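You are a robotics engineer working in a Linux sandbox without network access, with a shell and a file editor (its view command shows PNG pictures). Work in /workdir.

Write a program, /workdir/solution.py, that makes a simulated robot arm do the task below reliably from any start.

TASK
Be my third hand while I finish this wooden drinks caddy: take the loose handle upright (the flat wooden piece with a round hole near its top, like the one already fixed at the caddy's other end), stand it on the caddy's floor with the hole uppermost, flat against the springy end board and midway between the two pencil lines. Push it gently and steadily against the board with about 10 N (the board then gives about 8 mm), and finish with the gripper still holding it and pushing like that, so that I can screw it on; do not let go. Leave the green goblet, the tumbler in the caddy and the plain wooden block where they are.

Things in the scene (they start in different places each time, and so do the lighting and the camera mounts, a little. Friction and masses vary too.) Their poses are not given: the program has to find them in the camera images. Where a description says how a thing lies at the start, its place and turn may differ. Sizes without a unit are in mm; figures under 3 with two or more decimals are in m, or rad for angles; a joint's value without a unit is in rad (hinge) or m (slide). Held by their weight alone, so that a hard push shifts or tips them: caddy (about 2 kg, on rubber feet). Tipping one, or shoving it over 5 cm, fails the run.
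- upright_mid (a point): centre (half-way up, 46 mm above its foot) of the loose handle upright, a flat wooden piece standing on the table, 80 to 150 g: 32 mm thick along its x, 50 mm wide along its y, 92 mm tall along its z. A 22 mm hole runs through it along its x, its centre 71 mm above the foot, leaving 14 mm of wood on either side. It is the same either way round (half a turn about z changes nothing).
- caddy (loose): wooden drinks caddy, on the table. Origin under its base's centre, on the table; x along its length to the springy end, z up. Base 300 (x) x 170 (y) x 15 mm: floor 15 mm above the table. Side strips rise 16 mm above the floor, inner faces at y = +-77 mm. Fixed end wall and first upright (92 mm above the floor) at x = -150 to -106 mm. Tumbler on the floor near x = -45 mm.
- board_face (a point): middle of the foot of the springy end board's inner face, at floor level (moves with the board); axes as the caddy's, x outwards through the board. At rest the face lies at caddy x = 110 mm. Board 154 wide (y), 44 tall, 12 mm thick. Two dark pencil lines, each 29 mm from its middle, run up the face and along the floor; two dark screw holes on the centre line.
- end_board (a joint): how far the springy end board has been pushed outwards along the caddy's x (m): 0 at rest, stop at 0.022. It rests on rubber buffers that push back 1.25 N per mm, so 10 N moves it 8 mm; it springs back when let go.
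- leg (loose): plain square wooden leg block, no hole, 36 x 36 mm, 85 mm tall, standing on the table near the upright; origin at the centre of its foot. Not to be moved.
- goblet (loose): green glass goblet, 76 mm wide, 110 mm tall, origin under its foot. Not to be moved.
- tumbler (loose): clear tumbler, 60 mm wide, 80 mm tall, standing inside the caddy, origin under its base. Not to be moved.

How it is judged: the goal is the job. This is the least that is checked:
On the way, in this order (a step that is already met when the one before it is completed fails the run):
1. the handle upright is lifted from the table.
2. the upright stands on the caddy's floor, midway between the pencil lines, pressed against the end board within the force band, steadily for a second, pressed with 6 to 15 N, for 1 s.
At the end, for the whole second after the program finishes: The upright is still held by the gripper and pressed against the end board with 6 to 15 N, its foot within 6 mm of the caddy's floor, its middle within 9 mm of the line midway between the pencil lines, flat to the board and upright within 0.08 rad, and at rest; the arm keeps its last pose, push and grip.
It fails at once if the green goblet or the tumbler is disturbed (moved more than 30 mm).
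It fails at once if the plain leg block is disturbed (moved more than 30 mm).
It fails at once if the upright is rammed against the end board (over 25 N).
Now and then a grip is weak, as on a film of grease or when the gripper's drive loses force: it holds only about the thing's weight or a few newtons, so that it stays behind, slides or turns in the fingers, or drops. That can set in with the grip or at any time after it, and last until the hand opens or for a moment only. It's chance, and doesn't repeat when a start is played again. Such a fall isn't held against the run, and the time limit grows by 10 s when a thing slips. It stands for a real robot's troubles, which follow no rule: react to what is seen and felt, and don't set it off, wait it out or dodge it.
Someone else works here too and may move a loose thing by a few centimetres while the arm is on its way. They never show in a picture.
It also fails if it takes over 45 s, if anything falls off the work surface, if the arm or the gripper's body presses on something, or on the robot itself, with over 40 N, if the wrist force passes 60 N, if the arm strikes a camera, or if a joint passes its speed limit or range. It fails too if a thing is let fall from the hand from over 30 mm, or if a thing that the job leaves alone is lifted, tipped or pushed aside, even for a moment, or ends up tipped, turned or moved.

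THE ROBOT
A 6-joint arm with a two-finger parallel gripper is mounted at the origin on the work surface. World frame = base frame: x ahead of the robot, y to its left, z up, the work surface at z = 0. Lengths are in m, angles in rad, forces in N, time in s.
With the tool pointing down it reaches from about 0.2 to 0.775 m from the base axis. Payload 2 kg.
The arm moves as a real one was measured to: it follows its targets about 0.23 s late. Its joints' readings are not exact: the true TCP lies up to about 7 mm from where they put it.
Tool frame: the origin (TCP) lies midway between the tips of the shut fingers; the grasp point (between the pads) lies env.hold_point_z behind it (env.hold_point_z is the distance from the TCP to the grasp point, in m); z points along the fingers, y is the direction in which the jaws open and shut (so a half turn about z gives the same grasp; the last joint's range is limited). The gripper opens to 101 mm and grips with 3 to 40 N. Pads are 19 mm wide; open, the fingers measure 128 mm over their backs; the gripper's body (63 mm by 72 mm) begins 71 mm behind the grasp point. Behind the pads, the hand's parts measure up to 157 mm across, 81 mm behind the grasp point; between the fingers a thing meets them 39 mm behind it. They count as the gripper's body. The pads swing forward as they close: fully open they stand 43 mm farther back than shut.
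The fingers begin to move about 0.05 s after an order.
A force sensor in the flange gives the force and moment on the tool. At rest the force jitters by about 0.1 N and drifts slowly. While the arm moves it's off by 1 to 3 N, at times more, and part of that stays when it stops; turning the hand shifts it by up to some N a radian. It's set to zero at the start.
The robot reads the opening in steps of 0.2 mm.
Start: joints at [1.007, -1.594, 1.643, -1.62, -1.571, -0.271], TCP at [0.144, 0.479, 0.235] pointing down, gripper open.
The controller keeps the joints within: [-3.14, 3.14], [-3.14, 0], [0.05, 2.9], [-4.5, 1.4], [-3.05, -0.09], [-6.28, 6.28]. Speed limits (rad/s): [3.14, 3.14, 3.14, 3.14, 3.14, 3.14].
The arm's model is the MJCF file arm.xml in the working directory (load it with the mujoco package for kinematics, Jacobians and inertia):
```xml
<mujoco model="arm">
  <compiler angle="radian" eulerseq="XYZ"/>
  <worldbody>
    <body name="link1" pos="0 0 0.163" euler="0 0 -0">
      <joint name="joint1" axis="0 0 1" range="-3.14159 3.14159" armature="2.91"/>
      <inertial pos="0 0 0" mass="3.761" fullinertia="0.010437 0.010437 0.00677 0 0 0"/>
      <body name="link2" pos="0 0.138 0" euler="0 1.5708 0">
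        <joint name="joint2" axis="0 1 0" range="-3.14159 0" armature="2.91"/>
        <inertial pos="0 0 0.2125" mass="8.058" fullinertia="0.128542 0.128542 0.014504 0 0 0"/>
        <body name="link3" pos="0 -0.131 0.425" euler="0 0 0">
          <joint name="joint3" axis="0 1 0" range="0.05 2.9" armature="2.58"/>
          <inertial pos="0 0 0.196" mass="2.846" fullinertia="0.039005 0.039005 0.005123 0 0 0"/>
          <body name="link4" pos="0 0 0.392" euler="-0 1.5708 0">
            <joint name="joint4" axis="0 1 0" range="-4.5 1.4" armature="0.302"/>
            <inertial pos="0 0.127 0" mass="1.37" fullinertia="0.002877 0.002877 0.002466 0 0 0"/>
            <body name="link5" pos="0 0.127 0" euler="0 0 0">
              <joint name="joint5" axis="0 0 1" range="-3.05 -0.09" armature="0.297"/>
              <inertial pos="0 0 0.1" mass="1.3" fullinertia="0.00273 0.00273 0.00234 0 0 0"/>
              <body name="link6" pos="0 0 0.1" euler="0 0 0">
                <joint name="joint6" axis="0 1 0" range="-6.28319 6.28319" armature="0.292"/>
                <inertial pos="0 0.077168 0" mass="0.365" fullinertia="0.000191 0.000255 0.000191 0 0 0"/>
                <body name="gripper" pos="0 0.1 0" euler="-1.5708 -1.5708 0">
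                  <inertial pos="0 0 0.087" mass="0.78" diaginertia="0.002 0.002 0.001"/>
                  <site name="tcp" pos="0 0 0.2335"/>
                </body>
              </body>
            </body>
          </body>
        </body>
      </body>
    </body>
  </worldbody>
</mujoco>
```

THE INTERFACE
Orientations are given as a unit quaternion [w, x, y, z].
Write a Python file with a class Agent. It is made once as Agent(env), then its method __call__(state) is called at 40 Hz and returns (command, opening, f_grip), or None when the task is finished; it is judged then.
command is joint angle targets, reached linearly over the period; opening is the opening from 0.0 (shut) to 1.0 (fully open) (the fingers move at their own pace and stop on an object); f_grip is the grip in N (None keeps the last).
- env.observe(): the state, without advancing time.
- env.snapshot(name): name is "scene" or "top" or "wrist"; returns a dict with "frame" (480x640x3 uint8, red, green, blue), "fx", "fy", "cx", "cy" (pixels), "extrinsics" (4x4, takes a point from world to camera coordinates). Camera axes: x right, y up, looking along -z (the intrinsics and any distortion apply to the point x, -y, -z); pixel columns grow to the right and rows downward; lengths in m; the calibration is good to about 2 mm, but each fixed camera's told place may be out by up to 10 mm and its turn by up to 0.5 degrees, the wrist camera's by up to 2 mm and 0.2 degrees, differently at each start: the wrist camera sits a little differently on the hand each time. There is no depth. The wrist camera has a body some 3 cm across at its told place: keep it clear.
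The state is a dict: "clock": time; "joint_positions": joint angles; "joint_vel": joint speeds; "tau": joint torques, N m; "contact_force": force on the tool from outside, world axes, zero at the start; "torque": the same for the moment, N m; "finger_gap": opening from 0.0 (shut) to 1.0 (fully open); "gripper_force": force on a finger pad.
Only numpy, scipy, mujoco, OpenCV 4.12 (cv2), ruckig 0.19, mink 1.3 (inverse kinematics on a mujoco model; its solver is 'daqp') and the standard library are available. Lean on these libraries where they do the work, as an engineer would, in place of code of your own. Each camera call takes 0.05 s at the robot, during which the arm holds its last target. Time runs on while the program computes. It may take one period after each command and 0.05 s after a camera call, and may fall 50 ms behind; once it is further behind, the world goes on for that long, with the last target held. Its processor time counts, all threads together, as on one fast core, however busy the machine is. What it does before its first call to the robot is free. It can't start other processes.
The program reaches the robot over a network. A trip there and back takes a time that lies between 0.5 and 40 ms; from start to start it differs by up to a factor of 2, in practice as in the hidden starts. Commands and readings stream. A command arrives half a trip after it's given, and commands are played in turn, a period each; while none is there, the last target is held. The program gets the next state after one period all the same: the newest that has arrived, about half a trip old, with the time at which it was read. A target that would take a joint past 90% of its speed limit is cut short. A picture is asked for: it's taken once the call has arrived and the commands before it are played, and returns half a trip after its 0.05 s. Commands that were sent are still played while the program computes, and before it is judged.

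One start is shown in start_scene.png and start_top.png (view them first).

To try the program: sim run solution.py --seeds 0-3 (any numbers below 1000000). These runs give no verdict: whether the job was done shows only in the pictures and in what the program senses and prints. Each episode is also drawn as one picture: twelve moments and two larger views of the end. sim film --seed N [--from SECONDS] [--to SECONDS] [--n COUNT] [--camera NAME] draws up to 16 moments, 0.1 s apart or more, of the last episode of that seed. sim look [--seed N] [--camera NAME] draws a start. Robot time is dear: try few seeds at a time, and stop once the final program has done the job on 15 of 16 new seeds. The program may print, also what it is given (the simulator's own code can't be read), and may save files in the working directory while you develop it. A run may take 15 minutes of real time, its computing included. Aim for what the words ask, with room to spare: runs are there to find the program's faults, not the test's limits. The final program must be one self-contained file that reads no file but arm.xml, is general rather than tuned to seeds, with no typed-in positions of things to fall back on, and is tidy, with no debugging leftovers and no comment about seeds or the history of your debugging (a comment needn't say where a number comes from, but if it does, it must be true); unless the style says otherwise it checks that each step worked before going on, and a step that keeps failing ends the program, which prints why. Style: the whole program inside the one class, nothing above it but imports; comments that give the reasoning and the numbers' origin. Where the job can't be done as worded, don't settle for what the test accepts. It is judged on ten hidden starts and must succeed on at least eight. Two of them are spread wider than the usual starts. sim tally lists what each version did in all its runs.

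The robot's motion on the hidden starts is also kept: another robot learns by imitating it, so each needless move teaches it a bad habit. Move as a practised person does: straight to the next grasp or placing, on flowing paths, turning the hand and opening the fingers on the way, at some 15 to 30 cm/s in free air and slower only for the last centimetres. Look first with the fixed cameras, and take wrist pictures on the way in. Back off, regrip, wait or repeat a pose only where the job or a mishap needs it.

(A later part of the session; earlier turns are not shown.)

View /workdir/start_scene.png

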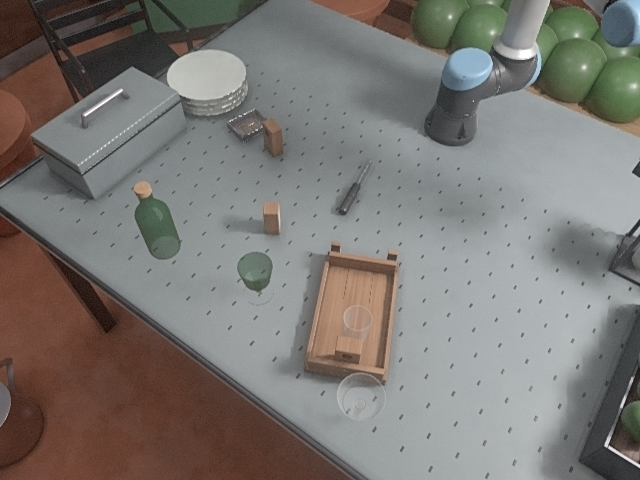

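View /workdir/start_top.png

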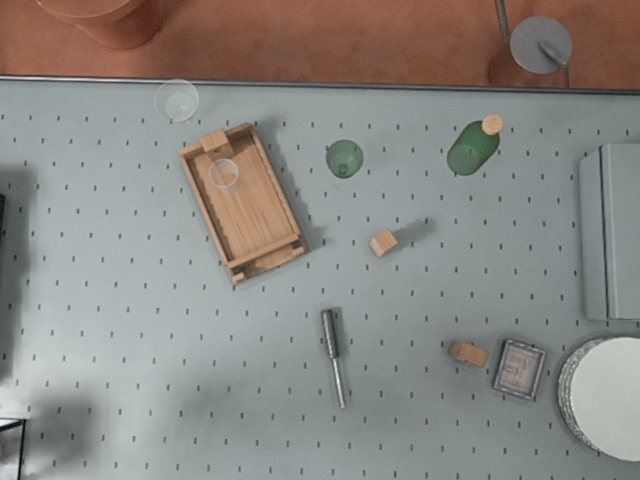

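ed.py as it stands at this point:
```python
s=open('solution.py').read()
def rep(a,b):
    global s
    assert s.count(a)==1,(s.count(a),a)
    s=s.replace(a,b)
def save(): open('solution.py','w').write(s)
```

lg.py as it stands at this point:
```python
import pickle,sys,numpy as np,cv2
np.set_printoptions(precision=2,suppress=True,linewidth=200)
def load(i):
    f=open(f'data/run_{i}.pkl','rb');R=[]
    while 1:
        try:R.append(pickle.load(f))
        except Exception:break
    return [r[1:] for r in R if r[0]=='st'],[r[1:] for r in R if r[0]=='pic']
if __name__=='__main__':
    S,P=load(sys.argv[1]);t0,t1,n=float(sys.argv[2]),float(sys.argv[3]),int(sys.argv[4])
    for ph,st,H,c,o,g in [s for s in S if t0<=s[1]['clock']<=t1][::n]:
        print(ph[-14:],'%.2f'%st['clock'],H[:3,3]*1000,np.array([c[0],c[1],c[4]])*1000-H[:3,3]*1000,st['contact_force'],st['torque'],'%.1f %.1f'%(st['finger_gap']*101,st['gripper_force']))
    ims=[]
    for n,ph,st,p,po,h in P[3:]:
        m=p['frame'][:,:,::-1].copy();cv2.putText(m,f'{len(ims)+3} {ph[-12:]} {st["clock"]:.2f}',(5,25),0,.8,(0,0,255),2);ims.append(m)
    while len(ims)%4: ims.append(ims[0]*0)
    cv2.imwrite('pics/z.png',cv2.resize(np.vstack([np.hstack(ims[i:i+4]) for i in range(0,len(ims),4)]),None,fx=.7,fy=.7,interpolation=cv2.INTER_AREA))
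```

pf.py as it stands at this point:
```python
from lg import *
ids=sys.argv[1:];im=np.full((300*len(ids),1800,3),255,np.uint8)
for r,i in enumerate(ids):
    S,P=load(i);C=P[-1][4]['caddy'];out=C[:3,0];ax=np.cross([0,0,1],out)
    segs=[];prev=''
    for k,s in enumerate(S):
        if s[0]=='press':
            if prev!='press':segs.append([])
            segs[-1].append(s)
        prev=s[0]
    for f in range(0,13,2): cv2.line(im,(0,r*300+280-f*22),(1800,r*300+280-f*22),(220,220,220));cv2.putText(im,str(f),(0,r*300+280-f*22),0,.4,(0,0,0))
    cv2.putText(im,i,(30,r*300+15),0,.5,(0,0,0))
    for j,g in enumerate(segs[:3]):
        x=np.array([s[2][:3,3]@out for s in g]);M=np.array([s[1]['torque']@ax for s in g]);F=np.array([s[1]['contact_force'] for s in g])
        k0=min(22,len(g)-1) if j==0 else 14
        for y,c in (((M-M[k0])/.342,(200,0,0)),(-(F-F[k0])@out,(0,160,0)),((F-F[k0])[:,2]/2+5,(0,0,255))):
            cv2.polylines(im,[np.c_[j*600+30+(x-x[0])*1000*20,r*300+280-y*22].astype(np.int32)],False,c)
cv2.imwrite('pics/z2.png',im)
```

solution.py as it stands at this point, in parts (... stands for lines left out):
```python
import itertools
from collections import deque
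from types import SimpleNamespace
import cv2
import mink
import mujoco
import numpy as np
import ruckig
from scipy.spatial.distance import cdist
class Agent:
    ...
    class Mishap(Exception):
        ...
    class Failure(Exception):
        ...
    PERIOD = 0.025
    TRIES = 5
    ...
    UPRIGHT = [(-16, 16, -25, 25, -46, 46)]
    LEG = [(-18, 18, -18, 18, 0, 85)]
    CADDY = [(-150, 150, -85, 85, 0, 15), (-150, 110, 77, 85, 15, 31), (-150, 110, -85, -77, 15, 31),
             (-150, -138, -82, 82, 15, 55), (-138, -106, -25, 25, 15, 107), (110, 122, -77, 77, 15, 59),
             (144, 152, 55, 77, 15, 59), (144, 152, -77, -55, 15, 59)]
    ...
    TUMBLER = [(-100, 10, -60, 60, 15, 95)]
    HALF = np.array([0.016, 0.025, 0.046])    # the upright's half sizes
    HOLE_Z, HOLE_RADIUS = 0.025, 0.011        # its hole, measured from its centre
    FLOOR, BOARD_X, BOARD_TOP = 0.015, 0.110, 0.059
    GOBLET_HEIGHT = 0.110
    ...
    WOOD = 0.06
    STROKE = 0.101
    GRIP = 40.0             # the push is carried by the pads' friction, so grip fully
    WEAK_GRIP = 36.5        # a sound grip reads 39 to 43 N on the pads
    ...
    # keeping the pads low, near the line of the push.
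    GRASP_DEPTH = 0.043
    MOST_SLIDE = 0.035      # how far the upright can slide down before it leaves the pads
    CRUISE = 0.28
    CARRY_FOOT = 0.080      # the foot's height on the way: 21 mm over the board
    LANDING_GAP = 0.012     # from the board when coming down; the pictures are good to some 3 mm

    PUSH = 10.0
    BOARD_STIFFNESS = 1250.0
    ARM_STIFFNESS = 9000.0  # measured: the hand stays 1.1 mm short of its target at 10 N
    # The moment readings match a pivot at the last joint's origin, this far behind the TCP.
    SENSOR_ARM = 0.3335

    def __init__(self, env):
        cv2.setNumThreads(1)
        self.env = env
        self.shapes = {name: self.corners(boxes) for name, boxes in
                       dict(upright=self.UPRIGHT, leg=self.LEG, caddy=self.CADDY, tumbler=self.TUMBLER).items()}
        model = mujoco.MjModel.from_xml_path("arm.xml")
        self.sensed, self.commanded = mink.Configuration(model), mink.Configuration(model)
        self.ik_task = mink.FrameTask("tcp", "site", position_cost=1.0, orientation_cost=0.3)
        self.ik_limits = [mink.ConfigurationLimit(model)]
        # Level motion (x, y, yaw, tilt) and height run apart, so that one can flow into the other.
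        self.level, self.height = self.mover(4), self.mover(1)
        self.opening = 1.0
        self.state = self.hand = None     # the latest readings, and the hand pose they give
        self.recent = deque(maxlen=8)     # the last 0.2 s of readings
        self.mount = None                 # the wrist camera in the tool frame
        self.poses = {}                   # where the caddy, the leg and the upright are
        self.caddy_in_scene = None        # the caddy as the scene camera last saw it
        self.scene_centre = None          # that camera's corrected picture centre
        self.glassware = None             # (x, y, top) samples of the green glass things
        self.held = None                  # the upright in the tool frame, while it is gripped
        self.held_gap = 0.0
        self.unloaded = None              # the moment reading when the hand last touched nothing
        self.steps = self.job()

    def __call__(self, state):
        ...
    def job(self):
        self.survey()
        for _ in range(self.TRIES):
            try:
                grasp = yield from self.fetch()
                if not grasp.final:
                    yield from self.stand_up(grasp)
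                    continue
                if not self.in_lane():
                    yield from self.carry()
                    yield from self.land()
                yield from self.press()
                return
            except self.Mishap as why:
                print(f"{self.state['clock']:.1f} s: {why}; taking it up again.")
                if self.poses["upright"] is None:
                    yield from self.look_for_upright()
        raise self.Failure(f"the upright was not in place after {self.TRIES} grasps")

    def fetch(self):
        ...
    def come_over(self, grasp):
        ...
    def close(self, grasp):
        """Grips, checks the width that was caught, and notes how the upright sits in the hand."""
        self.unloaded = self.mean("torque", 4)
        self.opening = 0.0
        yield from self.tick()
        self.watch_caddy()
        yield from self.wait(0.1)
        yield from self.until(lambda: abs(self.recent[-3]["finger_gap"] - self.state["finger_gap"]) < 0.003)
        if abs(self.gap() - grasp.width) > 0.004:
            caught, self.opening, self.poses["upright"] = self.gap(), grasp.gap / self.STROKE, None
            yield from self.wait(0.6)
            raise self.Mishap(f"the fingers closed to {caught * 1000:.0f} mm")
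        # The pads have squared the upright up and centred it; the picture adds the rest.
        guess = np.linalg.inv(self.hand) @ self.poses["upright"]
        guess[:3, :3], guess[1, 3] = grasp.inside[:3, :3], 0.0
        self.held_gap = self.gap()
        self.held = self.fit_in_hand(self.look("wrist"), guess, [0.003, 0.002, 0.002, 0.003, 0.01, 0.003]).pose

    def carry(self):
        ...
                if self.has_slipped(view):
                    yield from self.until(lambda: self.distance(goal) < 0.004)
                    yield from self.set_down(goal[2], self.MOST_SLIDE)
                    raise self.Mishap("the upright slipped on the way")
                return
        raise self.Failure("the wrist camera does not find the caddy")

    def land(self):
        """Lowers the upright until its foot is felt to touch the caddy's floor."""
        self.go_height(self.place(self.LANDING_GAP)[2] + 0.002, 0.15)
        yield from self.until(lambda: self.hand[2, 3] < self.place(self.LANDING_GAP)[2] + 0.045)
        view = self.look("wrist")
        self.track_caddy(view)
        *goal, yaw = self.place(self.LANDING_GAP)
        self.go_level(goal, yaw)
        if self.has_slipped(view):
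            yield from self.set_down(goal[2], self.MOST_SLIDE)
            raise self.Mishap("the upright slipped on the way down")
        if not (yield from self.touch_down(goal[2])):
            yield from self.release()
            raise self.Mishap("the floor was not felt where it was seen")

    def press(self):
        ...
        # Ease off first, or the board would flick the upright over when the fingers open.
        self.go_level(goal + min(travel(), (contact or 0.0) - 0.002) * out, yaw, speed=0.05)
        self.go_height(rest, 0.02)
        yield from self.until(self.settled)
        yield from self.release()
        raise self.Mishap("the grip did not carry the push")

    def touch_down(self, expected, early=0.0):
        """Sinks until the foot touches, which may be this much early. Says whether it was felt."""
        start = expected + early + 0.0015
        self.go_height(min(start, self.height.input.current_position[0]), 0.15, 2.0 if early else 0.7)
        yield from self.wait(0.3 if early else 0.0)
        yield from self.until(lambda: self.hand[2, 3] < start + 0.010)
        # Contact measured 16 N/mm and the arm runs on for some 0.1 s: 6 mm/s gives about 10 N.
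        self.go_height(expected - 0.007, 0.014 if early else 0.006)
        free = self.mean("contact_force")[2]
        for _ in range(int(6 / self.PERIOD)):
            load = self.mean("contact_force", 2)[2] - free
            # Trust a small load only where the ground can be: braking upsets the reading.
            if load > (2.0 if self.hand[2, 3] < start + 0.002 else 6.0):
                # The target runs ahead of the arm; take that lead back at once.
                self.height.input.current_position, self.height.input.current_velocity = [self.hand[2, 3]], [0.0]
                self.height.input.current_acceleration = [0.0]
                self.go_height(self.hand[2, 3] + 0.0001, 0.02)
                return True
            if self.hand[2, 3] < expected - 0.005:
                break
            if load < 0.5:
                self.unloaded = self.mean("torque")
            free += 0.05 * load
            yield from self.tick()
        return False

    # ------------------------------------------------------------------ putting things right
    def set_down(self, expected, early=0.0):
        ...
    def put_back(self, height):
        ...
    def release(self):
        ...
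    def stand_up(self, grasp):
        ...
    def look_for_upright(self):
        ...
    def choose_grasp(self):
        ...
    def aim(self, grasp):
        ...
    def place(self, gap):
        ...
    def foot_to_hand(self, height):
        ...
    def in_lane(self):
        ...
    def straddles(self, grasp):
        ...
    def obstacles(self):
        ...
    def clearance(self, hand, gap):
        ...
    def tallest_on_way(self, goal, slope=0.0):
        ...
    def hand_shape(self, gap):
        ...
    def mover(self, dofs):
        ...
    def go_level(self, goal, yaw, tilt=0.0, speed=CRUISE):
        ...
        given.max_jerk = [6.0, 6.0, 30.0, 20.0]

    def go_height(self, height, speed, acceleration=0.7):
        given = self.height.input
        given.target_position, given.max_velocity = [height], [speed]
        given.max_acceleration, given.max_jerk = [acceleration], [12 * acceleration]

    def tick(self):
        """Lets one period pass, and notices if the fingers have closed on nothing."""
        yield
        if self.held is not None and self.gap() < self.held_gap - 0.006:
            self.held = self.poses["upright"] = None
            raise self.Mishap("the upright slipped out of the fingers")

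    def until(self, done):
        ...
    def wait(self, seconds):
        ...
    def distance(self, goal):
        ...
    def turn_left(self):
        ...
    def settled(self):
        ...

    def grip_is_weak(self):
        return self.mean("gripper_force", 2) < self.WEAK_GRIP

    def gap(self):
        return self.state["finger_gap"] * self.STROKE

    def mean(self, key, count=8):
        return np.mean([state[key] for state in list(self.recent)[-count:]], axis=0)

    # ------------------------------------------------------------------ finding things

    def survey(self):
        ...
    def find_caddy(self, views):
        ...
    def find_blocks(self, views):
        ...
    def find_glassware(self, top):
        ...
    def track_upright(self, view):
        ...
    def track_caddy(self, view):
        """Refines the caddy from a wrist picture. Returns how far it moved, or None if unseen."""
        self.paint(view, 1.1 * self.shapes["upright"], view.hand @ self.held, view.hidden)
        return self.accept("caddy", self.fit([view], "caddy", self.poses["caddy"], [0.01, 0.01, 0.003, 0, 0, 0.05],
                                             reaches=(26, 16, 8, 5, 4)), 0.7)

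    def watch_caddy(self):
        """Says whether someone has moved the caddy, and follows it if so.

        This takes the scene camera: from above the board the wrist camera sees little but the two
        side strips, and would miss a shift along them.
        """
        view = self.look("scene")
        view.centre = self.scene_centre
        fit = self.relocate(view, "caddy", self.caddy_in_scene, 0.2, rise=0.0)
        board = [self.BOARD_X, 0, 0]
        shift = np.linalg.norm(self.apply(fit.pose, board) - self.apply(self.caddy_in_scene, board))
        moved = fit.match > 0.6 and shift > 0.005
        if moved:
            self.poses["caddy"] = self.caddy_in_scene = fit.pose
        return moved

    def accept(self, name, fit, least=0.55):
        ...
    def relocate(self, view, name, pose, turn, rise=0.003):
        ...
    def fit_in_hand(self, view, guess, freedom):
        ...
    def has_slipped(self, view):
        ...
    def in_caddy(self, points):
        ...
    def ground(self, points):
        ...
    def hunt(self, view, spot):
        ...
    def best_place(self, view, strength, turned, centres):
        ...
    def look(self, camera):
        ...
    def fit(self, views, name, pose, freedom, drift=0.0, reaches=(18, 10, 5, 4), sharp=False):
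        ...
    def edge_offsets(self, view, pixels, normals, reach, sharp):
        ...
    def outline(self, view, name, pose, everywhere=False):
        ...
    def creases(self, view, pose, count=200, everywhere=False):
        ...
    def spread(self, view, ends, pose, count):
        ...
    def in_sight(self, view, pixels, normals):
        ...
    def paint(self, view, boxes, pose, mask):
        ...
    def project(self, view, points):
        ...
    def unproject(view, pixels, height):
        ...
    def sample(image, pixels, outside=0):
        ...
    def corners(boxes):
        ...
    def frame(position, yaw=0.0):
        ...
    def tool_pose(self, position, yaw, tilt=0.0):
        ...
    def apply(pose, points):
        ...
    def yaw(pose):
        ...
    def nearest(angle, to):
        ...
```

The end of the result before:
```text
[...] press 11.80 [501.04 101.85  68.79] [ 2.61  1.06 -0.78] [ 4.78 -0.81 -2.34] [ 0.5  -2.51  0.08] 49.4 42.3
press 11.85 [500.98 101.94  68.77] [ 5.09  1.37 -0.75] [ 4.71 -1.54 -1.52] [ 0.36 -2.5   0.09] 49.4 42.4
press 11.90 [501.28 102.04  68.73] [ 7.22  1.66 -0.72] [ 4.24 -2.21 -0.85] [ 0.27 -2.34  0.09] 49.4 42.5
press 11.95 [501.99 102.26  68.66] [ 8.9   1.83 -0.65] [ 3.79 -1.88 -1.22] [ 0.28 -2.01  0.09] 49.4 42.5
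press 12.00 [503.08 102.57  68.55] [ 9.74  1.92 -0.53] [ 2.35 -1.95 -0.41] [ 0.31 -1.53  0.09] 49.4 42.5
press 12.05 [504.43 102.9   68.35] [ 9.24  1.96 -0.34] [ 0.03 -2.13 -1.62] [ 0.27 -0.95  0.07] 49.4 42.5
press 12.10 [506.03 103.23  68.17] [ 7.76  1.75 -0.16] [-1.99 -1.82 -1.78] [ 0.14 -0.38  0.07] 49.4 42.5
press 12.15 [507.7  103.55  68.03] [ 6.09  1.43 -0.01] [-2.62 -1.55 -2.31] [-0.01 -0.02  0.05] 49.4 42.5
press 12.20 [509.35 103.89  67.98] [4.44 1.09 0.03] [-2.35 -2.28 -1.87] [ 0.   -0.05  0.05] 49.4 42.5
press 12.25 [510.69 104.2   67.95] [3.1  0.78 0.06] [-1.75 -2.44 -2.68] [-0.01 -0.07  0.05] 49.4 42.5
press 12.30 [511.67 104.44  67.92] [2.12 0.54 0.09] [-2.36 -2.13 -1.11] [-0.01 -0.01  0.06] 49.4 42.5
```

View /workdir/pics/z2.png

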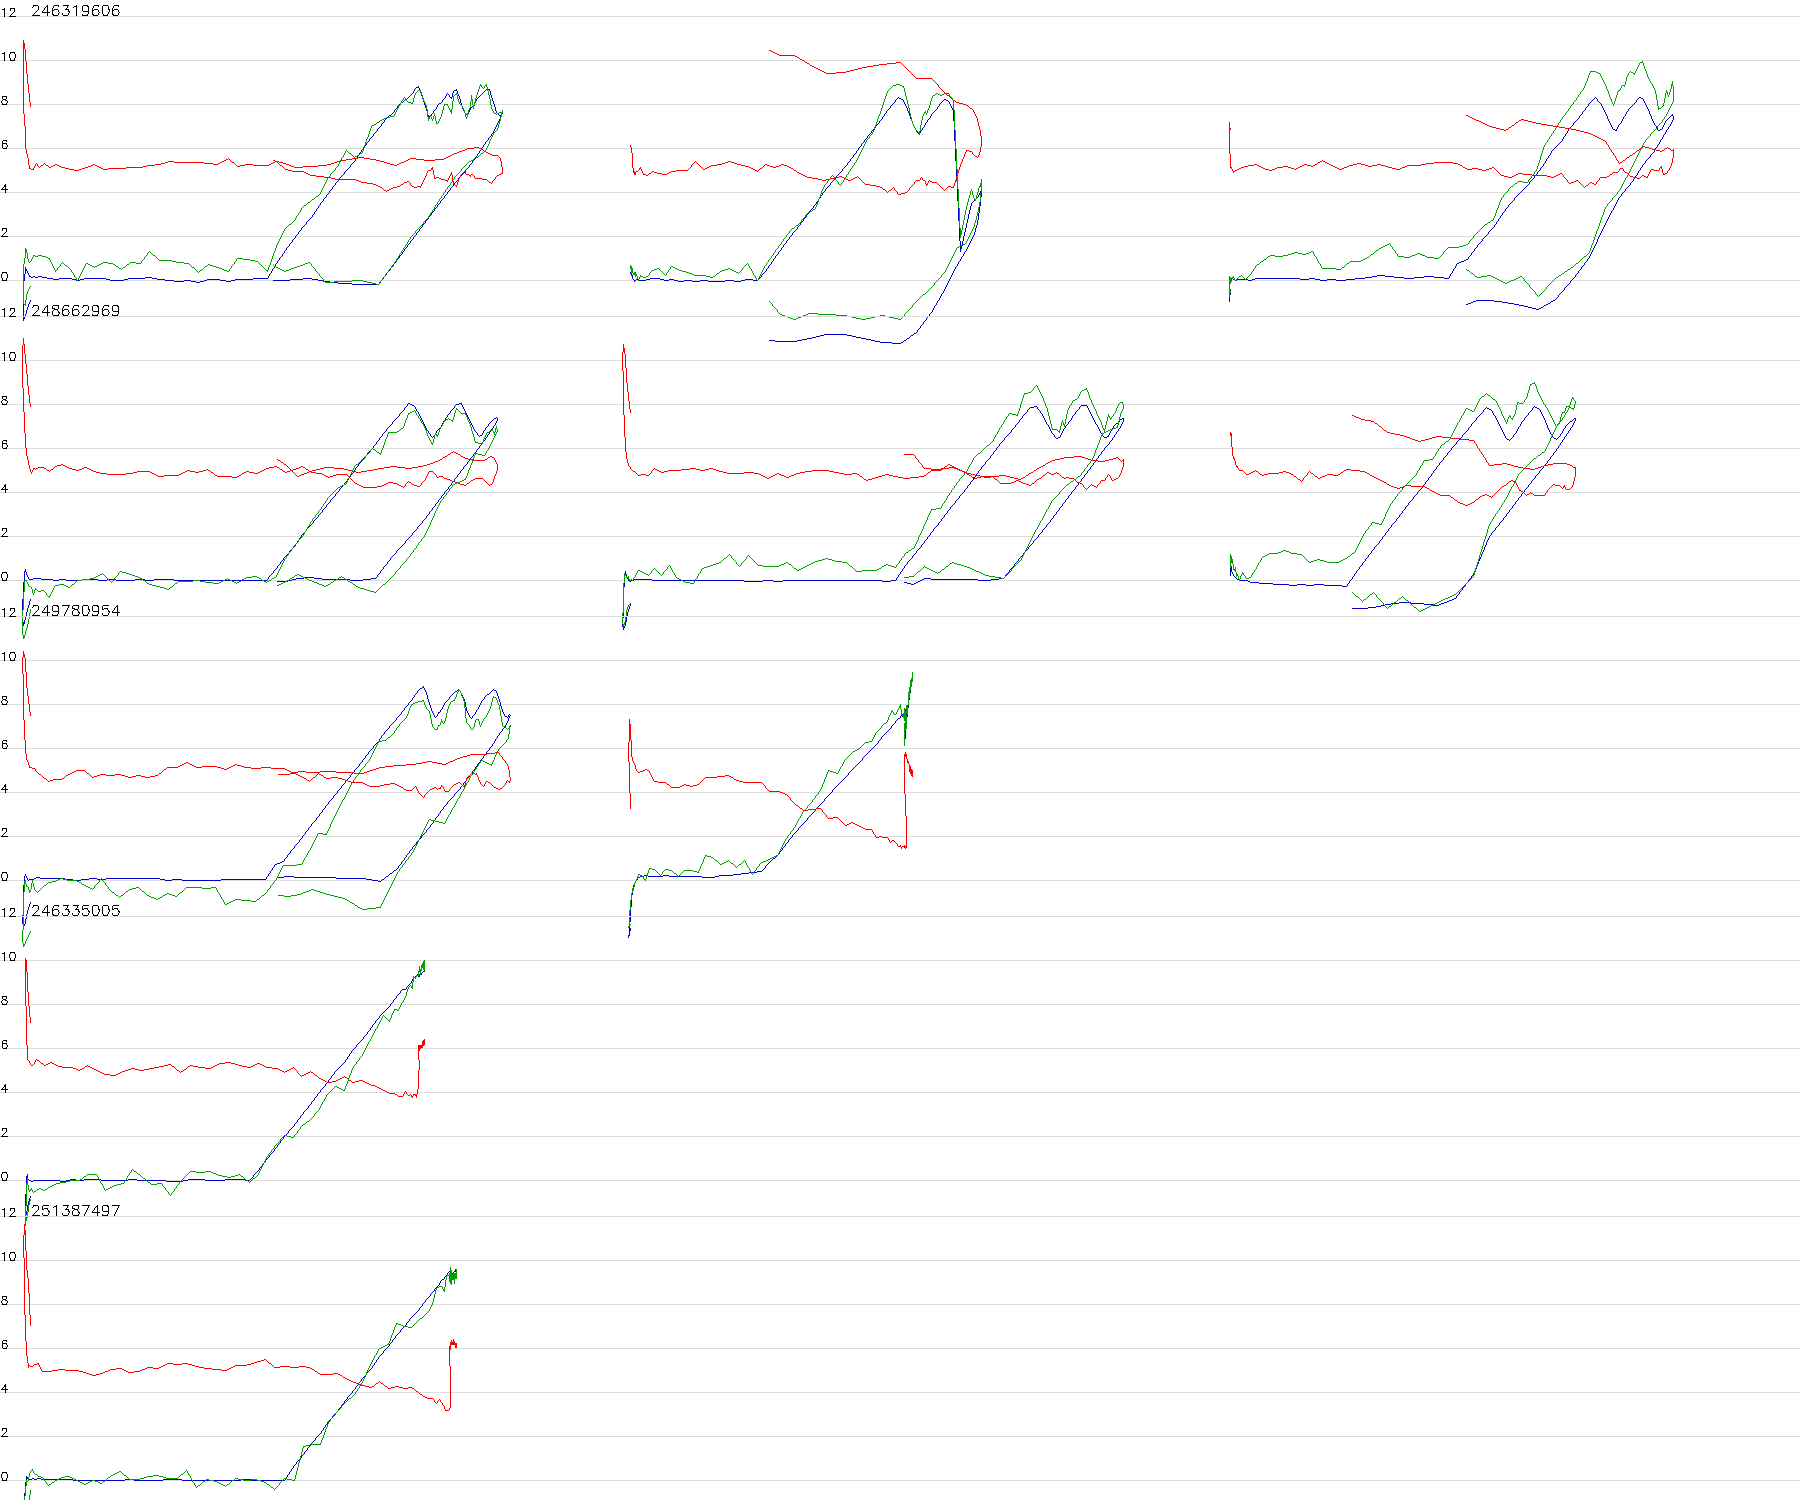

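```bash
cd /workdir; cat >> ed.py <<'E'
def cut(a,b,new):
    global s
    i=s.index(a);j=s.index(b,i);s=s[:i]+new+s[j:]
E
python - <<'E'
from ed import *
cut('    def land(self):','    def touch_down','''    def lower(self):
        """Lowers the upright into the caddy, correcting from one more picture on the way."""
        self.go_height(self.place(self.LANDING_GAP)[2] + self.HOVER, 0.15)
        yield from self.until(lambda: self.hand[2, 3] < self.place(self.LANDING_GAP)[2] + 0.050)
        view = self.look("wrist")
        self.track_caddy(view)
        *goal, yaw = self.place(self.LANDING_GAP)
        self.go_level(goal, yaw)
        self.go_height(goal[2] + self.HOVER, 0.15)
        if self.has_slipped(view):
            yield from self.set_down(goal[2], self.MOST_SLIDE)
            raise self.Mishap("the upright slipped on the way down")
        yield from self.until(lambda: self.hand[2, 3] < goal[2] + self.HOVER + 0.008)
        self.unloaded = self.wrench(4)

    def press(self):
        """Pushes the upright against the board, stands it on the floor and checks that it stays so."""
        *goal, yaw = self.place(0.0)
        out = self.poses["caddy"][:3, 0]
        travel = lambda: (self.hand[:3, 3] - goal) @ out
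        contact, push = yield from self.lean_on_board(goal, yaw, travel)
        seated = push is not None and (yield from self.seat(goal[2]))
        if seated:
            # The upright must stay put for over a second, by feel and then by sight.
            give, settled = push / self.BOARD_STIFFNESS, self.state["clock"] + 1.4
            astray = lambda: self.grip_is_weak() or abs(self.push() - push) > 2.5
            yield from self.until(lambda: astray() or self.state["clock"] > settled)
            if not astray() and not self.has_slipped(self.look("wrist")):
                print(f"Holding the upright against the board with {self.push():.1f} N.")
                return
        # Ease off first, or the board would flick the upright over when the fingers open.
        self.go_level(goal + min(travel(), (contact or 0.0) - 0.002) * out, yaw, speed=0.05)
        self.go_height(self.hand[2, 3], 0.02)
        yield from self.until(self.settled)
        yield from self.set_down(goal[2])
        raise self.Mishap("the grip did not carry the push")

    def lean_on_board(self, goal, yaw, travel):
        """Advances until the board pushes back with 10 N. Returns where it was met, and the push.

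        Pushed level, the caddy was measured to slide at as little as 8 N. So the upright meets the
        board just above the floor and sinks as it pushes: its rubbing on the board then weighs the
        caddy down, and no floor friction is mistaken for the board's push.
        """
        out = self.poses["caddy"][:3, 0]
        contact, wanted, peak = None, self.PUSH, 0.0
        self.go_height(goal[2] + self.HOVER, 0.1)
        for _ in range(int(5 / self.PERIOD)):
            push = self.push()
            peak = max(peak, push)
            # Where the board's face rests, judging by how hard it pushes back now.
            face = travel() - push / self.BOARD_STIFFNESS
            if contact is None and push > 2.0 and face > -0.007:
                contact = face
                self.go_height(goal[2] + 0.001, 0.005)
            if self.grip_is_weak() or push > 1.6 * self.PUSH or face > (0.008 if contact is None else contact + 0.005):
                break
            if contact is not None and abs(push - wanted) < 0.4:
                return contact, push
            ahead = face + wanted / self.BOARD_STIFFNESS + wanted / self.ARM_STIFFNESS + 0.0002
            self.go_level(goal + ahead * out, yaw, speed=0.02)
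            yield from self.tick()
        return contact, None

    def seat(self, expected):
        """Slides the upright down the board until the floor carries it. Says whether it was felt."""
        self.go_height(expected - 0.005, 0.004)
        for _ in range(int(3 / self.PERIOD)):
            if (self.wrench(2) - self.unloaded)[2] > 8.0:
                self.go_height(self.height.input.current_position[0] + 0.0008, 0.02, 2.0)
                return True
            if self.grip_is_weak() or self.hand[2, 3] < expected - 0.004:
                break
            yield from self.tick()
        return False

    def push(self):
        """The force along the caddy with which the board pushes back.

        It is taken from the moment about the wrist, a third of a metre away, which measured some
        ten times less noisy than the force reading. The board bears at its top edge.
        """
        lever = self.SENSOR_ARM + self.hand[2, 3] - self.poses["caddy"][2, 3] - self.BOARD_TOP
        return (self.wrench(2) - self.unloaded)[3:] @ self.poses["caddy"][:3, 1] / lever

    # ------------------------------------------------------------------ putting things right

''')
rep('''        return False

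    # ------------------------------------------------------------------ putting things right

    def set_down''','''        return False

    def set_down''')
rep('''            if load < 0.5:
                self.unloaded = self.mean("torque")
''','')
rep('self.land()','self.lower()')
rep('self.unloaded = self.mean("torque", 4)','self.unloaded = self.wrench(4)')
rep('# the moment reading when','# force and moment when')
rep('''    def mean(self, key''','''    def wrench(self, count):
        return np.r_[self.mean("contact_force", count), self.mean("torque", count)]

    def mean(self, key''')
rep('''    PUSH = 10.0
''','''    HOVER = 0.003           # over the floor when meeting the board
    PUSH = 10.0
''')
save()
E
cat > pf.py <<'E'
from lg import *
ids=sys.argv[1:];im=np.full((300*((len(ids)+1)//2),1800,3),255,np.uint8)
for n,i in enumerate(ids):
    r,x0=n//2,n%2*900
    S,P=load(i);C=P[-1][4]['caddy'];out=C[:3,0];ax=np.cross([0,0,1],out)
    for f in range(0,15,2): cv2.line(im,(x0,r*300+270-f*18),(x0+890,r*300+270-f*18),(220,220,220));cv2.putText(im,str(f),(x0,r*300+270-f*18),0,.4,(0,0,0))
    cv2.putText(im,i,(x0+30,r*300+15),0,.5,(0,0,0))
    k=[j for j,s in enumerate(S) if s[0].startswith('press') and not S[j-1][0].startswith('press')]
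    if not k: continue
    g=S[k[0]-4:k[0]+210];t=np.array([s[1]['clock'] for s in g]);t-=t[0]
    X=np.array([s[2][:3,3] for s in g]);M=np.array([s[1]['torque']@ax for s in g]);F=np.array([s[1]['contact_force'] for s in g])
    for y,c in (((M-M[:4].mean())/.342,(200,0,0)),((X-X[0])@out*1000-10,(0,160,0)),(F[:,2]-F[:4,2].mean(),(0,0,255)),((X[:,2]-X[:,2].min())*1000,(0,0,0))):
        cv2.polylines(im,[np.c_[x0+20+t*160,r*300+270-y.clip(-1.5,15)*18].astype(np.int32)],False,c)
    for j in range(1,len(g)):
        if g[j][0]!=g[j-1][0]: cv2.line(im,(int(x0+20+t[j]*160),r*300+20),(int(x0+20+t[j]*160),r*300+280),(200,200,0))
cv2.imwrite('pics/z2.png',im)
E
cat > run.sh <<'E'
cat solution.py dbg_tail.py $2 > dbg.py; sim run dbg.py --seeds $1 > last.txt; grep -v "drawn, pic" last.txt | sed 's/(forces smoothed[^)]*)//'; python pf.py $(grep -oP '^\s+id \K\d+' last.txt)
E
sh run.sh 9-10
```

View /workdir/pics/z2.png

```text
seed 9: ran (44.0 s)
  peaks : {'wrist_N': 11.85, 'joint_speed': 0.23}; upsets: ['upright was moved 22 mm at 3.5 s']
  printed:
    id 266473317
    14.0 s: the grip did not carry the push; taking it up again.
    21.1 s: the grip did not carry the push; taking it up again.
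    28.2 s: the grip did not carry the push; taking it up again.
    35.2 s: the grip did not carry the push; taking it up again.
    42.4 s: the grip did not carry the push; taking it up again.
    Giving up: the upright was not in place after 5 grasps.
     (room 36 gap 72 yaw 0.10 tilt 0.00 True) come_over@0.0 [u m0.44 n151 d-1 z48.8] [u m0.91 n151 d34 z48.7] (room 50 gap 72 yaw 0.11 tilt 0.00 True) [u m0.95 n151 d1 z49.3] fetch@4.5 [u m0.95 n151 d0 z49.9] close@5.7 <h m0.74 0.5,1.4,-0.9 r0.002> carry@6.0 <h m0.73 -0.2,0.0,0.0 r-0.004> [c m0.82 n126 d14 z2.0] [c m0.92 n97 d2 z5.3] <h m0.74 -0.3,-0.0,-0.1 r-0.006> lower@8.5 [c m0.90 n87 d1 z4.9] <h m0.69 -0.4,-0.0,0.1 r-0.005> lean_on_board@9.7 press@12.2 touch_down@12.9 TOUCH-0.4 release@13.5 [u m0.70 n181 d0 z65.3] (room 21 gap 72 yaw 0.24 tilt 0.00 True) close@14.0 CADDYMOVED <h m0.71 0.4,1.4,-0.0 r0.002> carry@14.4 <h m0.72 0.5,0.0,0.0 r0.010> [c m0.90 n80 d16 z5.8] [c m0.92 n89 d0 z5.8] <h m0.72 0.1,0.0,0.1 r0.001> [c m0.92 n90 d0 z5.7] <h m0.72 0.1,0.0,0.0 r0.003> lower@15.1 lean_on_board@16.6 press@19.1 touch_down@19.8 TOUCH-1.4 release@20.6 [u m0.73 n182 d0 z65.3] (room 20 gap 72 yaw 0.24 tilt -0.00 True) close@21.1 CADDYMOVED <h m0.70 0.4,1.3,-0.1 r0.003> carry@21.4 <h m0.73 0.4,0.0,0.0 r0.012> [c m0.90 n80 d16 z5.8] [c m0.91 n90 d0 z5.9] <h m0.77 0.1,0.0,0.0 r0.002> [c m0.92 n91 d0 z5.8] <h m0.76 0.1,0.0,-0.0 r0.001> lower@22.2 lean_on_board@23.7 press@26.2 touch_down@26.9 TOUCH-1.3 release@27.7 [u m0.73 n183 d0 z65.4] (room 20 gap 72 yaw 0.24 tilt 0.00 True) close@28.2 CADDYMOVED <h m0.69 0.4,1.4,-0.1 r-0.000> carry@28.5 <h m0.70 0.5,0.0,-0.0 r0.013> [c m0.90 n82 d16 z5.7] [c m0.92 n90 d0 z5.8] <h m0.73 -0.0,0.0,-0.0 r-0.001> [c m0.92 n90 d0 z5.7] <h m0.71 0.0,0.0,-0.1 r-0.000> lower@29.3 lean_on_board@30.8 press@33.3 touch_down@34.0 TOUCH-1.2 release@34.8 [u m0.76 n183 d0 z65.4] (room 20 gap 72 yaw 0.24 tilt 0.00 True) close@35.2 CADDYMOVED <h m0.71 0.5,1.4,0.0 r0.002> carry@35.6 <h m0.72 0.3,0.0,0.1 r0.008>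 [c m0.90 n82 d16 z5.7] [c m0.92 n91 d0 z5.8] <h m0.73 -0.0,0.0,0.0 r-0.003> [c m0.92 n89 d0 z5.6] <h m0.73 -0.0,0.0,0.0 r-0.003> lower@36.4 lean_on_board@37.9 press@40.4 touch_down@41.1 TOUCH-1.3 release@41.9 [u m0.74 n182 d0 z65.5] @42.4
seed 10: ran (26.78 s)
  peaks : {'wrist_N': 18.0, 'joint_speed': 0.31}
  printed:
    id 266464018
    5.9 s: the grip went weak at the lift; taking it up again.
    13.8 s: the grip did not carry the push; taking it up again.
    17.9 s: the grip did not carry the push; taking it up again.
    22.1 s: the grip did not carry the push; taking it up again.
    25.1 s: the grip did not carry the push; taking it up again.
    Giving up: the upright was not in place after 5 grasps.
     (room 50 gap 72 yaw -0.90 tilt 0.00 True) come_over@0.0 [u m0.97 n151 d9 z47.5] [u m0.93 n151 d1 z48.9] fetch@3.3 [u m0.92 n151 d0 z49.1] close@4.5 <h m0.85 0.6,-0.6,-0.0 r0.007> carry@4.8 put_back@5.0 release@5.3 [u m0.90 n130 d0 z48.8] (room 50 gap 72 yaw -0.88 tilt 0.00 True) close@5.9 <h m0.85 0.5,-0.7,-0.3 r0.007> carry@6.2 <h m0.83 0.1,-0.0,0.1 r0.003> [c m0.85 n92 d3 z-3.0] [c m0.90 n94 d5 z4.0] <h m0.84 0.0,-0.0,0.2 r-0.015> lower@8.5 [c m0.91 n82 d1 z4.2] <h m0.82 0.1,-0.0,0.4 r-0.009> lean_on_board@9.7 seat@11.5 press@12.4 touch_down@13.1 TOUCH-0.4 release@13.3 [u m0.78 n180 d0 z64.1] (room 20 gap 72 yaw -0.33 tilt 0.00 True) close@13.8 <h m0.76 0.5,-0.7,-0.5 r-0.003> lean_on_board@14.2 seat@15.5 press@16.5 touch_down@17.2 TOUCH-0.6 release@17.4 [u m0.79 n180 d0 z64.2] (room 20 gap 72 yaw -0.33 tilt 0.00 True) close@17.9 <h m0.78 0.4,-0.7,-0.1 r0.007> lean_on_board@18.3 seat@19.6 press@20.7 touch_down@21.4 TOUCH-0.9 release@21.6 [u m0.80 n180 d0 z64.2] (room 20 gap 72 yaw -0.33 tilt 0.00 True) fetch@22.1 close@22.4 <h m0.78 0.5,-0.7,-0.2 r0.006> lean_on_board@22.7 touch_down@22.9 TOUCH-5.1 release@24.6 [u m0.80 n170 d1 z64.1] @25.1
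2 run
```

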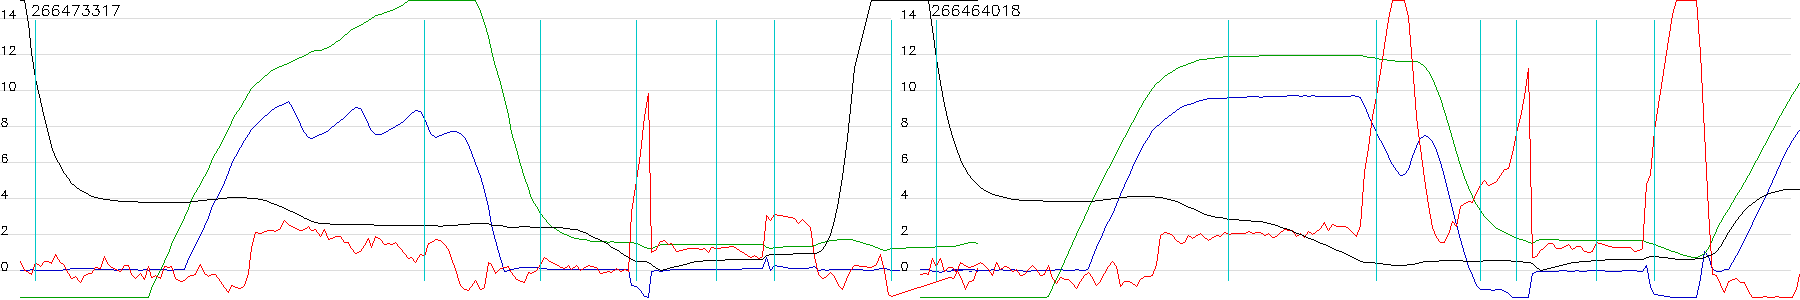

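```bash
cd /workdir; python - <<'E'
from ed import *
cut('    def press(self):','    def push(self)','''    def press(self):
        """Pushes the upright against the board, stands it on the floor and checks that it stays so."""
        *goal, yaw = self.place(0.0)
        # After a new grip in the caddy the upright first has to come off the floor.
        self.go_height(goal[2] + self.HOVER, 0.1)
        yield from self.until(lambda: self.hand[2, 3] > goal[2] + self.HOVER - 0.0015)
        contact, push = yield from self.lean_on_board(goal, yaw)
        if push is not None and (yield from self.seat(goal[2])):
            # It must stay put for over a second, by feel and then by sight. Friction on the floor
            # now hides up to 3 N of the board's push from the hand.
            done = self.state["clock"] + 1.3
            astray = lambda: self.grip_is_weak() or abs(self.push() - push) > 4.0
            yield from self.until(lambda: astray() or self.state["clock"] > done)
            if not astray() and not self.has_slipped(self.look("wrist")) and not astray():
                print(f"Holding the upright against the board with {push:.1f} N.")
                return
        # Ease off first, or the board would flick the upright over when the fingers open.
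        back = min(self.past(goal), (contact or 0.0) - 0.002)
        self.go_level(goal + back * self.poses["caddy"][:3, 0], yaw, speed=0.05)
        self.go_height(self.hand[2, 3], 0.02)
        yield from self.until(self.settled)
        yield from self.set_down(goal[2])
        raise self.Mishap("the grip did not carry the push")

    def lean_on_board(self, goal, yaw):
        """Advances until the board pushes back with 10 N. Returns where it was met, and the push.

        Pushed level, the caddy was measured to slide at as little as 8 N. So the upright meets the
        board just above the floor and sinks as it pushes: its rubbing on the board then weighs the
        caddy down, and no floor friction is mistaken for the board's push.
        """
        contact, wanted, peak, trim = None, self.PUSH, 0.0, 0.0
        for _ in range(int(5 / self.PERIOD)):
            push = self.push()
            # Where the board's face rests, judging by how hard it pushes back now.
            face = self.past(goal) - push / self.BOARD_STIFFNESS
            if contact is None and push > 2.0 and face > -0.008:
                contact = face
            # If that face seems to run away from the hand, the fingers are sliding.
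            if face > (0.008 if contact is None else contact + 0.006) or self.grip_is_weak() or push > 1.5 * self.PUSH:
                break
            # A sliding caddy shows as a drop of 1.5 to 2 N. Pushing on would only shove it along.
            peak = max(peak, push)
            if push < peak - 0.9 and peak > self.LEAST_PUSH:
                wanted, peak, trim = max(min(wanted, peak - 0.5), self.LEAST_PUSH), 0.0, 0.0
                print(f"The caddy gives way; pushing with {wanted:.1f} N instead.")
            if contact is not None and abs(wanted - push) < 0.3 and push > self.push(8) - 0.1:
                return contact, push
            if abs(wanted - push) < 1.0:
                trim += (wanted - push) * self.PERIOD
            ahead = face + (wanted + trim) / self.BOARD_STIFFNESS + wanted / self.ARM_STIFFNESS
            self.go_level(goal + ahead * self.poses["caddy"][:3, 0], yaw, speed=0.02)
            if self.past(goal) > -0.004:
                self.go_height(goal[2] + (0.0015 if wanted == self.PUSH else 0.0007), 0.0025)
            yield from self.tick()
        return contact, None

    def seat(self, expected):
        """Slides the upright down the board until the floor carries it. Says whether it was felt."""
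        self.go_height(expected - 0.005, 0.003)
        for _ in range(int(3 / self.PERIOD)):
            # Rubbing on the board measured 2.5 N, so 5 N is the floor. Leave about that much on it.
            if (self.wrench(2) - self.unloaded)[2] > 5.0:
                self.stop_at(self.hand[2, 3] - 0.0003)
                return True
            if self.grip_is_weak() or self.hand[2, 3] < expected - 0.004:
                break
            yield from self.tick()
        return False

    def past(self, goal):
        """How far the hand is beyond a point, along the caddy."""
        return (self.hand[:3, 3] - goal) @ self.poses["caddy"][:3, 0]

''')
rep("def push(self):","def push(self, count=2):")
rep("return (self.wrench(2) - self.unloaded)[3:]","return (self.wrench(count) - self.unloaded)[3:]")
cut("                # The target runs ahead of the arm","                return True","                self.stop_at(self.hand[2, 3])\n")
rep('''    def tick(self):''','''    def stop_at(self, height):
        """Ends a slow descent on contact, taking back at once the target's lead on the arm."""
        given = self.height.input
        given.current_position = given.target_position = [height]
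        given.current_velocity = given.current_acceleration = [0.0]

    def tick(self):''')
rep("HOVER = 0.003","HOVER = 0.004")
rep('''    PUSH = 10.0
''','''    PUSH = 10.0
    LEAST_PUSH = 7.0        # the least that is worth holding if the caddy will not bear 10 N
''')
rep("ARM_STIFFNESS = 9000.0  # measured: the hand stays 1.1 mm short of its target at 10 N","ARM_STIFFNESS = 7400.0  # measured: the hand stays 1.1 to 1.6 mm short of its target at 10 N")
rep("TRIES = 5","TRIES = 6")
rep('''        moved = fit.match > 0.6 and shift > 0.005
        if moved:
            self.poses["caddy"] = self.caddy_in_scene = fit.pose
''','''        moved = fit.match > 0.6 and shift > 0.004
        if moved:
            self.caddy_in_scene, self.poses["caddy"] = fit.pose, self.scene_to_arm @ fit.pose
''')
rep('''        self.glassware = None ''','''        self.scene_to_arm = np.eye(4)     # from its view of the caddy to the wrist camera's
        self.glassware = None ''')
rep('''                self.go_level(goal, yaw)
                if self.has_slipped(view):''','''                self.go_level(goal, yaw)
                self.scene_to_arm = self.poses["caddy"] @ np.linalg.inv(self.caddy_in_scene)
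                if self.has_slipped(view):''')
rep("reaches=(26, 16, 8, 5, 4)","reaches=(40, 24, 12, 6, 4)")
save()
E
sh run.sh 9-10; sh run.sh 5 ; python pf.py $(ls -t data/run_* | head -3 | grep -oP '\d+')
```

View /workdir/pics/z2.png

```text
seed 9: ran (15.66 s)
  peaks : {'wrist_N': 10.15, 'joint_speed': 0.23}; upsets: ['upright was moved 22 mm at 3.5 s']
  printed:
    id 284387750
    The caddy gives way; pushing with 8.8 N instead.
    Holding the upright against the board with 8.5 N.
     (room 36 gap 72 yaw 0.10 tilt 0.00 True) come_over@0.0 [u m0.44 n151 d-1 z48.8] [u m0.91 n151 d34 z48.7] (room 50 gap 72 yaw 0.11 tilt 0.00 True) [u m0.95 n151 d1 z49.3] fetch@4.5 [u m0.95 n151 d0 z49.9] close@5.7 <h m0.74 0.5,1.4,-0.9 r0.002> carry@6.0 <h m0.73 -0.2,0.0,0.0 r-0.004> [c m0.81 n126 d14 z2.0] [c m0.92 n97 d2 z5.3] <h m0.74 -0.3,-0.0,-0.1 r-0.006> lower@8.5 [c m0.91 n87 d1 z4.9] <h m0.69 -0.4,-0.0,0.1 r-0.005> lean_on_board@9.7 seat@11.8 press@12.7 <h m0.70 -0.1,0.0,0.0 r0.003> @14.0
seed 10: ran (18.96 s)
  peaks : {'wrist_N': 17.12, 'joint_speed': 0.31}
  printed:
    id 284384251
    11.5 s: the upright slipped on the way; taking it up again.
    Holding the upright against the board with 9.7 N.
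     (room 50 gap 72 yaw -0.90 tilt 0.00 True) come_over@0.0 [u m0.97 n151 d9 z47.5] [u m0.93 n151 d1 z48.9] fetch@3.3 [u m0.92 n151 d0 z49.1] close@4.5 <h m0.85 0.6,-0.6,-0.0 r0.007> carry@4.8 <h m0.83 0.1,-0.0,0.1 r0.004> [c m0.84 n91 d3 z-3.0] [c m0.88 n97 d5 z4.0] <h m0.79 -0.2,-0.0,4.3 r-0.017> touch_down@7.7 TOUCH+4.2 release@11.0 [u m0.75 n185 d0 z64.5] (room 21 gap 72 yaw -0.33 tilt 0.00 True) fetch@11.5 close@11.9 <h m0.76 0.3,-0.8,0.1 r0.003> press@12.3 lean_on_board@12.8 seat@14.7 press@16.0 <h m0.78 0.3,-0.0,0.2 r0.008> @17.3
2 run
seed 5: ran (15.77 s, 0.06 s of it while the program computed)
  peaks : {'wrist_N': 10.86, 'joint_speed': 0.42}
  printed:
    id 286659519
    Holding the upright against the board with 9.7 N.
     (room 11 gap 72 yaw 1.11 tilt -0.00 True) come_over@0.0 [u m0.88 n84 d10 z44.3] [l m0.76 n151 d8 z-4.5] [u m0.93 n148 d3 z46.5] [l m0.93 n129 d3 z-4.5] fetch@3.8 [u m0.92 n151 d1 z47.4] [l m0.75 n119 d1 z-4.1] close@4.9 <h m0.74 0.3,1.1,-0.4 r-0.007> carry@5.2 <h m0.75 0.0,0.0,-0.1 r-0.000> [c m0.89 n127 d9 z3.2] [c m0.91 n102 d1 z4.0] <h m0.82 -0.1,0.0,-1.4 r-0.013> lower@8.0 [c m0.92 n82 d1 z3.8] <h m0.75 -0.0,0.0,-1.4 r-0.013> lean_on_board@9.2 seat@11.0 press@12.8 <h m0.71 0.3,0.0,-1.4 r-0.003> @14.1
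1 run
```

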